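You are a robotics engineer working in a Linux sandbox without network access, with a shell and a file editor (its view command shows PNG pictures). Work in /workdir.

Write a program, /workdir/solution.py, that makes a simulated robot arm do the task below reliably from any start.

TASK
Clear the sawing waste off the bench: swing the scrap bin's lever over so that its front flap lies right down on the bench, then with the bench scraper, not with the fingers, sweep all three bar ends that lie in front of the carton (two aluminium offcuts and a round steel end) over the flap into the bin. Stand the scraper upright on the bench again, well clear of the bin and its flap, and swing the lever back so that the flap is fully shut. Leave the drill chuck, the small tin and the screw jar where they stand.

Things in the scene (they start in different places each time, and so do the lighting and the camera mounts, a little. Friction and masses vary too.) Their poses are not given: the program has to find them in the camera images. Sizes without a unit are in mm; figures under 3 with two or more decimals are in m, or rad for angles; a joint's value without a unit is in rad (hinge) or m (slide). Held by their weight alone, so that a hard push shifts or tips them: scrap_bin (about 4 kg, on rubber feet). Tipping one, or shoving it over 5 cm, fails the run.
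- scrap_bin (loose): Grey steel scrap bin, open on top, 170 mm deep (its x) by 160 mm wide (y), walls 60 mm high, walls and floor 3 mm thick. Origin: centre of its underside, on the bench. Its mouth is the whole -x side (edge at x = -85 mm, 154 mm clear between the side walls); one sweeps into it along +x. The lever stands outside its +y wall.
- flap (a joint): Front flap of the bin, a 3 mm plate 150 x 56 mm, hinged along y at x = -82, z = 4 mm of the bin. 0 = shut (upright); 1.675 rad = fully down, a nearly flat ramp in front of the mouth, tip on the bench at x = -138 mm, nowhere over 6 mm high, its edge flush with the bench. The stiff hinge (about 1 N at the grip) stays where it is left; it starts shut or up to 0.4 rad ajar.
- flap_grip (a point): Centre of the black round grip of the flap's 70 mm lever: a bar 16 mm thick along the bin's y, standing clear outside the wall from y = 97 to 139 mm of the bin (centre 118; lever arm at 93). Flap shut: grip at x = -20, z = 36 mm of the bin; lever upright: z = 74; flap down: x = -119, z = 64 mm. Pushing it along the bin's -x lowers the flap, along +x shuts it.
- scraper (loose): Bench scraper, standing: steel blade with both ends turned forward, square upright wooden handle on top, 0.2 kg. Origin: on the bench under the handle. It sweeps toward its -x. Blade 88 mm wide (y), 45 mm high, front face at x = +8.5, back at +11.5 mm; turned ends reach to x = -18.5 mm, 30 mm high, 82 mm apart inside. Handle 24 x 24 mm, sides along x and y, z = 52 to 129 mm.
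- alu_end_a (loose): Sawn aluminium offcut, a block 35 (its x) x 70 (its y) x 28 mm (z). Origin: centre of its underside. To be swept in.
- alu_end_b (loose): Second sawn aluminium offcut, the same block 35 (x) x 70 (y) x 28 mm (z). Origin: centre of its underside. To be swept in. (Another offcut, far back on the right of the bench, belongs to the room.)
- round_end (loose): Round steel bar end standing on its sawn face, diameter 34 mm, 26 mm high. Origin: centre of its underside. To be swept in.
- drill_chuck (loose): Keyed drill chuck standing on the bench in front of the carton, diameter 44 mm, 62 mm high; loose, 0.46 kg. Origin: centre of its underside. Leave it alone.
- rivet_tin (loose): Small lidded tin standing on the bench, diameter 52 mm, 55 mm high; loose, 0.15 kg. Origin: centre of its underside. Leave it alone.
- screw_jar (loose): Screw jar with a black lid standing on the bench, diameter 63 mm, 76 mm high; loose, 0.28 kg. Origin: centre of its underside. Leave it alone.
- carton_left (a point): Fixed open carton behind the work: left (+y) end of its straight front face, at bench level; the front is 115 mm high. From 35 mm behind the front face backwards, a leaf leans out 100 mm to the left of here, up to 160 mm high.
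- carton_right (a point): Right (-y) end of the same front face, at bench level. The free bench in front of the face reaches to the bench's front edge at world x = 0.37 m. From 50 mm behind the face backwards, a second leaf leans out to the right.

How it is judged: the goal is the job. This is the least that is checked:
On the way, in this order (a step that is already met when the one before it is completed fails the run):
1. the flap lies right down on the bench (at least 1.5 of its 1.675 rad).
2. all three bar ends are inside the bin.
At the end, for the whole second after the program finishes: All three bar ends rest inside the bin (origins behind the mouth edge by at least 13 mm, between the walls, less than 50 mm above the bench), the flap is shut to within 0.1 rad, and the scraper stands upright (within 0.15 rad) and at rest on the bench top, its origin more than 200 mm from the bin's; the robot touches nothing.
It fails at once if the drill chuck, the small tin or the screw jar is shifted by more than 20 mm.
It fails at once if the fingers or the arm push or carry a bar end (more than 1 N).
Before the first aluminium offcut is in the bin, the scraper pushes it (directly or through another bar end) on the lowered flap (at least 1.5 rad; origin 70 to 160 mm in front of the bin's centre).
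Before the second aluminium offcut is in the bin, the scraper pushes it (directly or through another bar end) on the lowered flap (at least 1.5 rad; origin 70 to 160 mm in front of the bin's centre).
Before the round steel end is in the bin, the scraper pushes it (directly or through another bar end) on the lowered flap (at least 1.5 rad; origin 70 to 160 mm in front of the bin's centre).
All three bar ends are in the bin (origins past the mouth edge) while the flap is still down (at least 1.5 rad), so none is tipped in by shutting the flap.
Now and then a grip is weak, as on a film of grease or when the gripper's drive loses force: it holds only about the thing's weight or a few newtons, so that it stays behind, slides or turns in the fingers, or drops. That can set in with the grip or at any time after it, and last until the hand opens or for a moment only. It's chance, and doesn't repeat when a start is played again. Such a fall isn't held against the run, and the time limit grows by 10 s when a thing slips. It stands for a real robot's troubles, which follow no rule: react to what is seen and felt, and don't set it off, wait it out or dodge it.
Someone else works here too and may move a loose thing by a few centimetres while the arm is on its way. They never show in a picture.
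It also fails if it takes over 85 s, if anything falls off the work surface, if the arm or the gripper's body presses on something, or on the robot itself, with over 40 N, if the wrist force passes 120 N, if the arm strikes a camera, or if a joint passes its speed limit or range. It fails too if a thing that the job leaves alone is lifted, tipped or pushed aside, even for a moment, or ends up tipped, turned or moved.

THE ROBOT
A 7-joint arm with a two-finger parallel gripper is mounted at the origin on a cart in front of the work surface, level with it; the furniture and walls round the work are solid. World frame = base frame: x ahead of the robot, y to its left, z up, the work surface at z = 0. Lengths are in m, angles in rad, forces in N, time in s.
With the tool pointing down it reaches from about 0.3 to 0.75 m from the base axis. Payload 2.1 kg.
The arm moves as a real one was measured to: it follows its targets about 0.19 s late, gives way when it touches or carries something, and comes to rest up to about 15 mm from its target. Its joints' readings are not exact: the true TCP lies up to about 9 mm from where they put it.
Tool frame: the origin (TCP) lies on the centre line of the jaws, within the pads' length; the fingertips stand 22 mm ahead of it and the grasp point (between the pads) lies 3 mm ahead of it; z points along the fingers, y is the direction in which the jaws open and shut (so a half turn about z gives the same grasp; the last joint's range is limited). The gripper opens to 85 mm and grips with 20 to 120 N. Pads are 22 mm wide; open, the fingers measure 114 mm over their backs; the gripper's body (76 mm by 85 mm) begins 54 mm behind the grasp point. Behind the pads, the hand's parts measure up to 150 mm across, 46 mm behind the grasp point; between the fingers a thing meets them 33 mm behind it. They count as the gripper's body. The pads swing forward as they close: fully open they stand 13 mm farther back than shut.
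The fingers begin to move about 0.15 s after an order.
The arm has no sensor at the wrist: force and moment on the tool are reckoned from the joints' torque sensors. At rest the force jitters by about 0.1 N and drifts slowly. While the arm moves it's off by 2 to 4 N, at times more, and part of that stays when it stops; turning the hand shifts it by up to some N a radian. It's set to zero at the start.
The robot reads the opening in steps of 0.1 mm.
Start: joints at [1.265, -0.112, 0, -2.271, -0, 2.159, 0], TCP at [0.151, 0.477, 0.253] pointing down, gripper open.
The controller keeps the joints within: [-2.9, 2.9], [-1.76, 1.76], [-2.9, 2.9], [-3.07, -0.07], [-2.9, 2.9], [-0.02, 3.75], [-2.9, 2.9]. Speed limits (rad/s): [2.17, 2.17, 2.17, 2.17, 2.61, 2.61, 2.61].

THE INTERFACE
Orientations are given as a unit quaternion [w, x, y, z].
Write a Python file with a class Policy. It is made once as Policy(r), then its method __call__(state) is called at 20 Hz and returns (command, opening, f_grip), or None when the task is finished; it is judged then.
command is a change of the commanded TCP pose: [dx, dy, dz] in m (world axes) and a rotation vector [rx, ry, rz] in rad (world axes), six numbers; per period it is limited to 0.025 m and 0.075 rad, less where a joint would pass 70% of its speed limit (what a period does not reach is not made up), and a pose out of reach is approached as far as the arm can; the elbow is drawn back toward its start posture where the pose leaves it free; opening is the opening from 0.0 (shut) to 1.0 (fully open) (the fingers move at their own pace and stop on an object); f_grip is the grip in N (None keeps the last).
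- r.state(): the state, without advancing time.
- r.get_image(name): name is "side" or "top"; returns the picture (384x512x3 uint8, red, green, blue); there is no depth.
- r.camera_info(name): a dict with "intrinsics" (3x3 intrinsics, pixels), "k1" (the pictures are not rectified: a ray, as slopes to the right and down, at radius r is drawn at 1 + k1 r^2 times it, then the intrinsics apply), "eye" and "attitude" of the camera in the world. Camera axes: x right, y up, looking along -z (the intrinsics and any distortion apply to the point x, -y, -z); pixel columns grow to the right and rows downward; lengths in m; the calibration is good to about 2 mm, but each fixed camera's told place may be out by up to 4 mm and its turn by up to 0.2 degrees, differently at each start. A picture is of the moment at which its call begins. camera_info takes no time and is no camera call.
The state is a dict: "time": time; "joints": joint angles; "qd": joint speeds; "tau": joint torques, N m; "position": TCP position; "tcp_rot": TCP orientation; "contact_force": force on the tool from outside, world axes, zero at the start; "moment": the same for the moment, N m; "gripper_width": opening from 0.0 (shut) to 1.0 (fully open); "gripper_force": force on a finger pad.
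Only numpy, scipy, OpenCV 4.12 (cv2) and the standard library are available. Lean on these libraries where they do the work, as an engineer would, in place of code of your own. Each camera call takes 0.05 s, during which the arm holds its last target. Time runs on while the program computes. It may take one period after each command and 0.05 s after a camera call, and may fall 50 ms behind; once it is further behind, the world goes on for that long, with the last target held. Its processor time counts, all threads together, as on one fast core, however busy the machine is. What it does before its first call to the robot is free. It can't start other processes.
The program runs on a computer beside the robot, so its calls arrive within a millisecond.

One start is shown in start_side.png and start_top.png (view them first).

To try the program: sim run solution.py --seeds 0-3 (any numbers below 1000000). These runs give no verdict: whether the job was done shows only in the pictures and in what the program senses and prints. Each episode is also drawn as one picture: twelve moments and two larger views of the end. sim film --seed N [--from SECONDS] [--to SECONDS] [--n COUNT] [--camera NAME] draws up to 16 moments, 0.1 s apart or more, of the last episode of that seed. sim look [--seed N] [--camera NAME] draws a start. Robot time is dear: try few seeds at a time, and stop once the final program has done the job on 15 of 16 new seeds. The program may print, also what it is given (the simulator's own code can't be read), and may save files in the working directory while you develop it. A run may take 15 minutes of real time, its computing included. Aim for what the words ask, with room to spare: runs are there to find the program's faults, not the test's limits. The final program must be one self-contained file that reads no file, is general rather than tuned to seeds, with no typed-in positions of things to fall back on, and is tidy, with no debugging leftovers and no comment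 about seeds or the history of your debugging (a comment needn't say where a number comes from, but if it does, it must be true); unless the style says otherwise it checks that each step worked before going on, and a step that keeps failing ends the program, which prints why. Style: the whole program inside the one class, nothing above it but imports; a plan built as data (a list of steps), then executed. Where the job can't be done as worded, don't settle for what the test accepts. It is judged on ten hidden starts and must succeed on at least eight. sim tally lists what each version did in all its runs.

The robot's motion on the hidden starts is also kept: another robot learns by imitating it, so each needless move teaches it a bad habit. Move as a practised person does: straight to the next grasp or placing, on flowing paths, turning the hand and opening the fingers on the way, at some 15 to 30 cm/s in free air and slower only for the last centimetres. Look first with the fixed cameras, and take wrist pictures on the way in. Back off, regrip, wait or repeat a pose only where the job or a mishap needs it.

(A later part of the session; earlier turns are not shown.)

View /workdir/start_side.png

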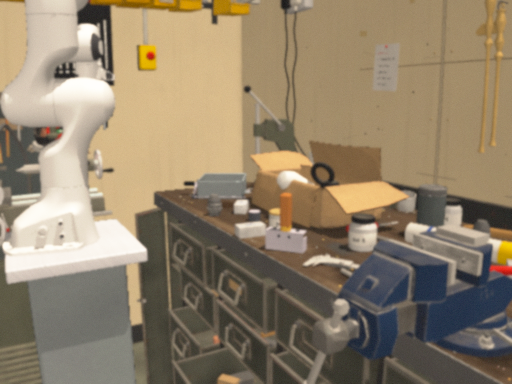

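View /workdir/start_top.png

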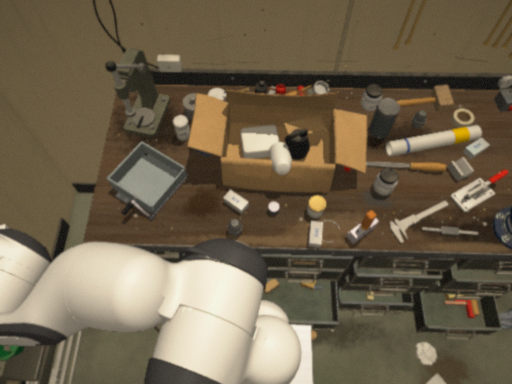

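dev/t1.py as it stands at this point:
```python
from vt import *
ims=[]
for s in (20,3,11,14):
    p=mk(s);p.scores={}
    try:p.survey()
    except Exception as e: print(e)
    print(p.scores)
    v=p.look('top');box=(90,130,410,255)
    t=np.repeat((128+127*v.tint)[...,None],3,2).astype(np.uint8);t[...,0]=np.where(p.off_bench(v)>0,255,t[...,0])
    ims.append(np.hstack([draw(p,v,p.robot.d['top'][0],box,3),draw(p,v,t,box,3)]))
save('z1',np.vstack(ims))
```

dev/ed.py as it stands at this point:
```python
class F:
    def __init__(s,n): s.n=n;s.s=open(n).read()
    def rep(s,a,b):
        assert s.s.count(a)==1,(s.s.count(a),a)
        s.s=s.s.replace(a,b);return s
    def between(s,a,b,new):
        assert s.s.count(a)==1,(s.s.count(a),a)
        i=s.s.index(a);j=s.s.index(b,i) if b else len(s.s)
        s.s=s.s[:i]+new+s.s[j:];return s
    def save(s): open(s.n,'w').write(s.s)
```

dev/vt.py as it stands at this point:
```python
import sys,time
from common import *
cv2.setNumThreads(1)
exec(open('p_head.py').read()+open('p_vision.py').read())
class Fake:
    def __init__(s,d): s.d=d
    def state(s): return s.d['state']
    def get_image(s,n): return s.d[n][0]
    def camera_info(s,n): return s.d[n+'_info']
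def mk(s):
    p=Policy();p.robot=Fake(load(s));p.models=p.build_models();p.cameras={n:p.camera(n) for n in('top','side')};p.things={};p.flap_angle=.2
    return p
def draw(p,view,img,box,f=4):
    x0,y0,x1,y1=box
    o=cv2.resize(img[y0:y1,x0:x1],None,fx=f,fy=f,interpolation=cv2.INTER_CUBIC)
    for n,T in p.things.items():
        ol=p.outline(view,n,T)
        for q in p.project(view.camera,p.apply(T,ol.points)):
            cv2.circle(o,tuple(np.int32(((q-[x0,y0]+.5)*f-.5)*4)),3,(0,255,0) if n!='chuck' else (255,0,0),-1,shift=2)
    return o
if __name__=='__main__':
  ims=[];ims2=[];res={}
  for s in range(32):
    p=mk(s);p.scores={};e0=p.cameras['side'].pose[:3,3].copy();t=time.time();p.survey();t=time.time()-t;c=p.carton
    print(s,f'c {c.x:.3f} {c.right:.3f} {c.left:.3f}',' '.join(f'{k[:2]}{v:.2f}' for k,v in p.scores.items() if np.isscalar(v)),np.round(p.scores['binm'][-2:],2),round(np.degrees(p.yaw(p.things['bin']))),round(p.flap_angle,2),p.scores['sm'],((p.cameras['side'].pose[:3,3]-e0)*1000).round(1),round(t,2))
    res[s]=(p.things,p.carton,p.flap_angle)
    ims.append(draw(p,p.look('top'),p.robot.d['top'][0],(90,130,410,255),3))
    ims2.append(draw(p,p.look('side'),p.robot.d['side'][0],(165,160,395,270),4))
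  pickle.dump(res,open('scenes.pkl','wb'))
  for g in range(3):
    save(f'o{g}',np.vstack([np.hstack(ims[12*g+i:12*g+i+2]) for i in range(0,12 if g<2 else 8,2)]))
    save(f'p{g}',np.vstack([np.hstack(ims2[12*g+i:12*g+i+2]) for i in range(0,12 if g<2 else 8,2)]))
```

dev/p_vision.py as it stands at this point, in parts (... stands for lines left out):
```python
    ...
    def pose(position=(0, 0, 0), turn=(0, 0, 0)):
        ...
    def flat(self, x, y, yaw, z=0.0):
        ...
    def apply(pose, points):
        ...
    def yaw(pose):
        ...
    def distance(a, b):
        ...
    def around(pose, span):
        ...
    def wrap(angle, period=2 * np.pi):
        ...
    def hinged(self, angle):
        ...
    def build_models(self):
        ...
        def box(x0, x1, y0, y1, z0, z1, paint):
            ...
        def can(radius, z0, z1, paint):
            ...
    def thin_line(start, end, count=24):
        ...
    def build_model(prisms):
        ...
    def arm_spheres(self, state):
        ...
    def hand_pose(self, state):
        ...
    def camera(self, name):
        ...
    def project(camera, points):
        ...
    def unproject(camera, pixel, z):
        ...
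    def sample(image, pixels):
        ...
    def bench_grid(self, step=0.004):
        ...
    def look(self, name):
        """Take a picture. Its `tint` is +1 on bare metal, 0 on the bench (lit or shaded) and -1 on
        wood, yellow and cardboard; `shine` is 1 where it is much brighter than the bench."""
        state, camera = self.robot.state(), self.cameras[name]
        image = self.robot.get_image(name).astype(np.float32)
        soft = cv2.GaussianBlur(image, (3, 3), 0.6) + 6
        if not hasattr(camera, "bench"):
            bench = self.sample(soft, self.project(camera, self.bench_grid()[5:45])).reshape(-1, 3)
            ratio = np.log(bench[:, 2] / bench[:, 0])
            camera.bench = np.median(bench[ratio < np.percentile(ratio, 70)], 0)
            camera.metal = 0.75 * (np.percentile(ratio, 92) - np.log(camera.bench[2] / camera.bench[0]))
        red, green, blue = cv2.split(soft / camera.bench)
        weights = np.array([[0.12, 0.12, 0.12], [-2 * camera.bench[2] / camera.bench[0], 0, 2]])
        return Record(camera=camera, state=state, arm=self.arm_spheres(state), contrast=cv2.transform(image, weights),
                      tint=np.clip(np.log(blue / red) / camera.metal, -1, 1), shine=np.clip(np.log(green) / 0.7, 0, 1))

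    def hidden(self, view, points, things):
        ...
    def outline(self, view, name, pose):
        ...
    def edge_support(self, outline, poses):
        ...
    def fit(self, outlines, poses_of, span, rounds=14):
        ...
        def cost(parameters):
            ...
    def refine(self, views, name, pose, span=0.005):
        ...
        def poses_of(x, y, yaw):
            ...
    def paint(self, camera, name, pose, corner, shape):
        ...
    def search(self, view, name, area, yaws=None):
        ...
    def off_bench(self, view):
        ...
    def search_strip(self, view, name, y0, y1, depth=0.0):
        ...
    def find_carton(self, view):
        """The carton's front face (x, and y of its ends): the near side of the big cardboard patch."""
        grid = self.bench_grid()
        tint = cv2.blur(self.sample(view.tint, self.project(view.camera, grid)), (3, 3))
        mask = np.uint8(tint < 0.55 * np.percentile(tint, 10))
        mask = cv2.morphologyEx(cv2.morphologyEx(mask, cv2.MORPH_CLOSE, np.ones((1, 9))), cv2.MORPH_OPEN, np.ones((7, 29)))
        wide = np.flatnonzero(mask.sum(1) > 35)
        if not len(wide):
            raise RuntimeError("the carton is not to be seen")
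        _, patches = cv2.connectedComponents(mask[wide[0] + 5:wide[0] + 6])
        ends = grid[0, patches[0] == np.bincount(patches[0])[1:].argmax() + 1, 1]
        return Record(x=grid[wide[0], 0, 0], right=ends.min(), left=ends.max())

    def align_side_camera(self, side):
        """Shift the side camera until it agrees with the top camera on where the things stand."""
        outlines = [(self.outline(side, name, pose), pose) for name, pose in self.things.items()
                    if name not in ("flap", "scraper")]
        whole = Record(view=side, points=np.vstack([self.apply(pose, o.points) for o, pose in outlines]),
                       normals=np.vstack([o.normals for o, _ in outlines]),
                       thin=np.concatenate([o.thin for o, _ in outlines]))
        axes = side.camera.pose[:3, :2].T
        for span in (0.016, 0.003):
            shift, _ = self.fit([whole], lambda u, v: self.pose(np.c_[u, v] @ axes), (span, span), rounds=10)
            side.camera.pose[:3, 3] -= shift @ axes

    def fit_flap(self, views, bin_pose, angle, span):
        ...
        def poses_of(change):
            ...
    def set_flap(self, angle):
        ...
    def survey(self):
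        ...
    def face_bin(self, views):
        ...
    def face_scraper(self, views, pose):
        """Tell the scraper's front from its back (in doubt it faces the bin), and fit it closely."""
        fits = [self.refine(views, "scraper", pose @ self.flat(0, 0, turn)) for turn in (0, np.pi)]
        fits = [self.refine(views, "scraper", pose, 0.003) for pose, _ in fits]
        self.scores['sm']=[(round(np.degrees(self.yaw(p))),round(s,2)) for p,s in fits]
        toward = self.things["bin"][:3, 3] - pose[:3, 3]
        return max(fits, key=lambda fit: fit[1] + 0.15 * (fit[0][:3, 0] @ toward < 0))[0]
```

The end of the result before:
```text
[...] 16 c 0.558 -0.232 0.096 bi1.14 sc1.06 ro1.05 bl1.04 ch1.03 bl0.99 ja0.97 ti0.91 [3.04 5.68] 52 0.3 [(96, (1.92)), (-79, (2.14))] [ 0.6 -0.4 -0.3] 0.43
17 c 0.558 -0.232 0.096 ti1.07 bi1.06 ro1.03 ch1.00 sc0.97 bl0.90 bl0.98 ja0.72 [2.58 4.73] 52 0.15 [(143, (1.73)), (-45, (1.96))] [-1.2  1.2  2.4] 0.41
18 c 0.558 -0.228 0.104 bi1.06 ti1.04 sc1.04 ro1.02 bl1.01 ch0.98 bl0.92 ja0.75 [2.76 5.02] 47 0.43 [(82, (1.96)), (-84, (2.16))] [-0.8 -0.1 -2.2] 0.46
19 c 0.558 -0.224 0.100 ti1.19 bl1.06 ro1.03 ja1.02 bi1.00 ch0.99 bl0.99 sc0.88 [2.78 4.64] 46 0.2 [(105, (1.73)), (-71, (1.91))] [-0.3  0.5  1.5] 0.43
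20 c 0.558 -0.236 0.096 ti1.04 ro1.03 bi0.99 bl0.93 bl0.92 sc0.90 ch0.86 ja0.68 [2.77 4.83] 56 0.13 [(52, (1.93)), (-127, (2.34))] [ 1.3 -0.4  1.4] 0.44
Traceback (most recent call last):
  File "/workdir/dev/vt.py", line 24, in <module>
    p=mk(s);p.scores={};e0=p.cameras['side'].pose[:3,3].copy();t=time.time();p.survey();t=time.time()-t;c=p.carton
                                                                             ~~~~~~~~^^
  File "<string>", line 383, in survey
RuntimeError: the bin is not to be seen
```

```bash
cd /workdir/dev; cat > t1.py <<'E'
from vt import *
p=mk(21);p.scores={}
try:p.survey()
except Exception as e: print(e,p.carton)
v=p.look('top')
t=p.sample(v.tint,p.project(v.camera,p.bench_grid()));print(np.percentile(t,10))
save('z1',cv2.resize(np.repeat((128+127*t[::-1,::-1])[...,None],3,2),None,fx=4,fy=4))
E
python3 t1.py
```

View /workdir/pics/z1.png

```text
the bin is not to be seen namespace(x=np.float64(0.5660000000000002), right=np.float64(-0.22799999999999976), left=np.float64(-0.07199999999999962))
-0.6432241
```

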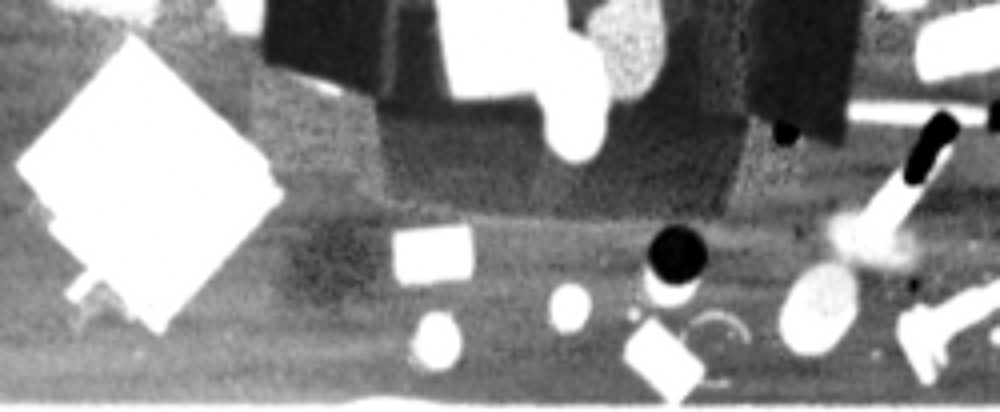

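```bash
cd /workdir/dev; python3 - <<'E'
from ed import F
f=F('p_vision.py')
f.rep("0.6) + 6\n","0.6)\n")
f.rep("ratio = np.log(bench[:, 2] / bench[:, 0])","ratio = np.log(np.maximum(bench[:, 2], 1) / np.maximum(bench[:, 0], 1))")
f.rep("camera.metal = 0.75 *","camera.metal = 0.68 *")
f.rep("cv2.split(soft / camera.bench)","cv2.split(soft / camera.bench + 0.08)")
f.between("        tint = cv2.blur(self.sample(view.tint, self.project(view.camera, grid))","    def align_side",'''        card = np.clip(-self.sample(view.tint, self.project(view.camera, grid)), 0, 0.45)
        band = cv2.blur(card, (61, 8), anchor=(30, 0))
        before = cv2.blur(card, (61, 3), anchor=(30, 0))
        row = 3 + np.argmax((2 * band[3:] - before[:-3] - 1.5 * band[:-3] * 0)[:60].max(1))
        gain = np.r_[0, np.cumsum(card[row + 2:row + 10].mean(0) - 0.6 * band[row].max())]
        last = np.argmax(gain - np.minimum.accumulate(gain))
        first = np.argmin(gain[:last + 1])
        if last - first < 50:
            raise RuntimeError("the carton is not to be seen")
        return Record(x=grid[row, 0, 0], right=grid[0, first, 1], left=grid[0, last - 1, 1])

'''.replace("(2 * band[3:] - before[:-3] - 1.5 * band[:-3] * 0)[:60]","(band[3:] - before[:-3])"))
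f.between('''        fits = [self.refine(views, "scraper", pose @''',"        toward",'''        fits = [self.refine(views, "scraper", pose @ self.flat(0, 0, turn + lean))
                for turn in (0, np.pi) for lean in (-0.17, 0.17)]
        self.scores['sm']=[(round(np.degrees(self.yaw(p))),round(s,2)) for p,s in fits]
''')
f.rep('''        return max(fits, key=lambda fit: fit[1] + 0.15 * (fit[0][:3, 0] @ toward < 0))[0]''','''        pose, _ = max(fits, key=lambda fit: fit[1] + 0.15 * (fit[0][:3, 0] @ toward < 0))
        return self.refine(views, "scraper", pose, 0.003)[0]''')
f.save()
E
export OMP_NUM_THREADS=1 OPENBLAS_NUM_THREADS=1; python3 vt.py | sed 's/np.float[0-9]*//g'
```

```text
0 c 0.558 -0.236 0.092 bl1.04 ro1.03 ti1.02 bi1.02 bl0.94 ch0.94 sc0.94 ja0.79 [2.64 5.12] 45 0.37 [(104, (1.86)), (104, (1.89)), (-74, (2.09)), (-71, (2.17))] [ 3.9 -1.6  2.6] 0.5
1 c 0.550 -0.228 0.104 bi1.18 bl1.04 ro1.02 ti1.01 ja0.97 bl0.96 sc0.94 ch0.94 [2.85 5.  ] 63 0.17 [(147, (1.97)), (150, (2.03)), (-32, (2.31)), (-32, (2.36))] [-7.4  4.6  2.3] 0.42
2 c 0.558 -0.232 0.092 ro1.01 bl1.00 bi0.99 sc0.94 bl0.93 ch0.93 ti0.85 ja0.74 [2.75 5.59] 47 0.31 [(38, (1.9)), (42, (1.97)), (-142, (2.01)), (-135, (2.31))] [ 4.1 -2.7 -2.6] 0.45
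3 c 0.558 -0.236 0.096 bl1.03 ro1.03 ti1.01 sc1.01 bi1.00 ja0.98 bl0.96 ch0.92 [2.94 5.  ] 57 0.09 [(111, (1.81)), (116, (1.68)), (-64, (1.94)), (-63, (1.93))] [0.9 0.2 2.7] 0.47
4 c 0.550 -0.232 0.096 bi1.07 bl1.06 ro1.02 bl0.98 ja0.96 ch0.93 sc0.76 ti0.72 [3.39 5.92] 47 0.29 [(56, (1.88)), (58, (1.97)), (-121, (2.2)), (-122, (2.12))] [-5.3  3.3  1.2] 0.45
5 c 0.554 -0.232 0.092 bi1.20 bl1.02 ro1.01 bl0.98 ja0.95 ch0.86 sc0.75 ti0.67 [3.48 5.63] 51 0.07 [(29, (1.79)), (34, (1.81)), (-151, (1.91)), (-146, (1.99))] [ 0.3 -1.  -3.8] 0.45
6 c 0.562 -0.236 0.104 bi1.10 ro1.06 bl1.00 bl0.97 ti0.95 ch0.91 ja0.89 sc0.85 [2.92 5.56] 53 0.45 [(71, (1.64)), (67, (1.97)), (-131, (1.59)), (-97, (1.94))] [ 0.9 -0.9 -1.9] 0.48
7 c 0.558 -0.232 0.100 bi1.12 bl1.06 ro1.03 ja0.99 ch0.97 ti0.96 bl0.93 sc0.87 [3.13 5.36] 50 0.21 [(81, (1.78)), (91, (1.86)), (-97, (1.71)), (-88, (1.94))] [ 5.2 -2.6  1. ] 0.46
8 c 0.554 -0.236 0.096 bi1.05 bl1.03 sc1.02 bl1.01 ro1.00 ch0.84 ti0.81 ja0.79 [2.94 5.55] 60 0.4 [(71, (2.02)), (70, (2.27)), (-109, (2.0)), (-95, (2.43))] [-2.8  2.1  2.2] 0.49
9 c 0.562 -0.232 0.092 bi1.09 ro1.06 ja0.97 bl0.96 ch0.96 bl0.94 ti0.82 sc0.79 [3.17 5.8 ] 60 0.35 [(44, (1.95)), (52, (2.11)), (-138, (2.09)), (-124, (2.37))] [ 8.3 -4.1  1.3] 0.51
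10 c 0.554 -0.236 0.104 ti1.10 bi1.07 sc1.05 ro1.03 bl0.99 bl0.99 ch0.90 ja0.74 [2.73 4.57] 48 0.26 [(107, (1.77)), (108, (1.78)), (-70, (2.1)), (-69, (2.2))] [ 2.  -1.6 -2.4] 0.47
11 c 0.550 -0.236 0.092 ro1.02 bi1.02 bl0.96 ti0.91 bl0.91 ja0.89 sc0.80 ch0.71 [2.87 5.17] 46 0.12 [(47, (1.76)), (58, (1.58)), (-125, (2.12)), (-125, (1.76))] [-4.2  1.5 -3.9] 0.53
12 c 0.554 -0.232 0.100 bi1.08 ro1.04 bl1.02 bl0.98 sc0.98 ch0.95 ti0.91 ja0.72 [3.37 5.5 ] 49 0.22 [(52, (2.2)), (57, (2.3)), (-128, (2.42)), (-119, (2.8))] [ 5.  -2.4  1.4] 0.46
13 c 0.558 -0.236 0.100 ti1.17 bi1.11 sc1.04 ro1.04 bl1.03 bl0.99 ch0.98 ja0.75 [2.78 4.96] 50 0.11 [(42, (1.98)), (55, (2.1)), (-138, (2.24)), (-125, (2.57))] [ 2.9 -1.6 -0.2] 0.48
14 c 0.554 -0.228 0.108 bi1.17 ro1.02 sc1.00 bl0.97 ti0.95 ch0.89 bl0.85 ja0.64 [2.95 5.23] 62 0.31 [(35, (1.76)), (37, (1.79)), (-147, (2.03)), (-146, (2.03))] [-1.   1.3  3.2] 0.46
15 c 0.554 -0.232 0.100 sc1.01 ro1.01 bl1.01 bi1.01 bl0.99 ti0.91 ch0.89 ja0.56 [3.22 5.63] 46 0.28 [(128, (2.03)), (134, (2.03)), (-54, (2.37)), (-52, (2.34))] [-0.8  1.2  3.7] 0.5
16 c 0.554 -0.236 0.092 bi1.15 bl1.03 ro1.03 sc1.02 bl0.98 ch0.98 ja0.92 ti0.88 [3.1  5.77] 52 0.3 [(88, (1.85)), (97, (1.88)), (-87, (1.95)), (-79, (2.17))] [ 0.5 -0.3 -0.4] 0.47
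17 c 0.554 -0.232 0.100 bi1.09 ro1.02 ti1.01 sc0.96 ch0.92 bl0.91 bl0.97 ja0.67 [2.64 4.83] 52 0.14 [(138, (1.7)), (143, (1.77)), (-45, (2.0)), (-44, (1.86))] [-1.4  1.3  2.4] 0.5
18 c 0.554 -0.228 0.104 bi1.05 sc1.02 ro1.02 ti0.99 bl0.99 bl0.91 ch0.90 ja0.69 [2.83 5.11] 47 0.43 [(82, (1.96)), (83, (1.98)), (-118, (1.95)), (-84, (2.17))] [-0.5 -0.3 -2.5] 0.47
19 c 0.558 -0.228 0.104 ti1.15 bl1.04 ro1.03 bi0.99 ja0.98 bl0.97 ch0.92 sc0.87 [2.84 4.73] 46 0.2 [(105, (1.73)), (105, (1.77)), (-72, (1.9)), (-72, (1.92))] [-0.2  0.4  1.5] 0.5
20 c 0.554 -0.236 0.096 ro1.02 ti1.00 bi0.99 bl0.92 bl0.90 sc0.86 ch0.81 ja0.63 [2.84 4.93] 56 0.13 [(39, (1.8)), (51, (1.95)), (-139, (2.03)), (-128, (2.36))] [ 1.  -0.2  1.4] 0.49
21 c 0.562 -0.232 0.100 ti1.15 bl1.02 ro1.02 bi1.00 bl0.94 ch0.92 ja0.92 sc0.74 [2.88 5.14] 47 0.33 [(52, (1.95)), (58, (1.81)), (-122, (2.24)), (-122, (1.96))] [ 5.  -1.4  6.2] 0.48
22 c 0.554 -0.236 0.092 ro1.03 bl1.03 bi0.99 bl0.97 sc0.96 ch0.93 ja0.75 ti0.71 [3.45 6.11] 58 0.25 [(94, (2.06)), (95, (2.07)), (-83, (2.2)), (-82, (2.26))] [ 1.6 -1.  -0.8] 0.49
23 c 0.558 -0.236 0.088 bi1.03 ro0.99 ti0.97 bl0.96 bl0.95 ch0.90 sc0.84 ja0.67 [2.39 4.69] 47 0.31 [(121, (1.89)), (121, (1.91)), (-59, (2.04)), (-59, (2.04))] [ 3.1 -1.7 -0.3] 0.5
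24 c 0.550 -0.228 0.076 bi1.10 bl1.00 ro0.98 bl0.96 ch0.85 ja0.84 sc0.80 ti0.65 [3.13 5.59] 55 0.28 [(70, (1.75)), (70, (2.04)), (-122, (1.74)), (-94, (2.09))] [-4.6  3.4  4.5] 0.46
25 c 0.550 -0.236 0.100 ti1.11 bi1.04 ro1.00 sc1.00 bl0.97 bl0.96 ch0.80 ja0.57 [2.43 4.84] 53 0.05 [(65, (1.46)), (65, (1.8)), (-124, (1.51)), (-102, (1.78))] [-2.5  0.5 -3.2] 0.46
26 c 0.550 -0.232 0.100 ro1.05 bi1.03 bl1.00 bl0.99 ti0.98 ch0.90 sc0.86 ja0.73 [2.98 5.21] 59 0.37 [(54, (2.0)), (55, (2.12)), (-124, (2.22)), (-119, (2.55))] [-1.5  1.2  2.3] 0.5
27 c 0.558 -0.232 0.096 ro1.04 bl1.02 bi1.02 bl0.98 ch0.96 sc0.94 ti0.92 ja0.79 [2.9 5.2] 52 0.43 [(27, (1.94)), (34, (1.95)), (-153, (2.12)), (-148, (2.19))] [ 1.6 -0.8  0.4] 0.47
28 c 0.554 -0.228 0.108 bi1.03 ro1.03 bl1.02 ti0.90 sc0.90 bl0.89 ch0.80 ja0.68 [2.78 4.97] 46 0.09 [(145, (2.33)), (147, (2.34)), (-31, (2.65)), (-31, (2.74))] [-0.1  1.   4.2] 0.5
29 c 0.550 -0.228 0.104 bi1.20 ro1.03 bl1.02 ti0.98 bl0.97 ja0.93 ch0.86 sc0.83 [2.82 4.88] 51 0.1 [(55, (1.86)), (57, (2.11)), (-122, (2.01)), (-118, (2.26))] [-3.6  1.9 -0.3] 0.47
30 c 0.550 -0.236 0.092 ti1.05 bl1.05 ro1.03 bl1.02 sc0.98 bi0.98 ch0.72 ja0.71 [2.67 5.  ] 57 0.35 [(59, (2.18)), (60, (2.3)), (-118, (2.28)), (-113, (2.39))] [-3.5  2.   0.4] 0.48
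31 c 0.562 -0.232 0.100 bi1.11 ro1.04 bl0.99 ja0.97 ch0.96 bl0.95 sc0.79 ti0.73 [2.97 5.59] 54 0.34 [(110, (1.95)), (111, (1.97)), (-67, (2.27)), (-66, (2.27))] [ 6.2 -2.5  4.2] 0.47
```

View /workdir/pics/o1.png

View /workdir/pics/p2.png

View /workdir/pics/o2.png

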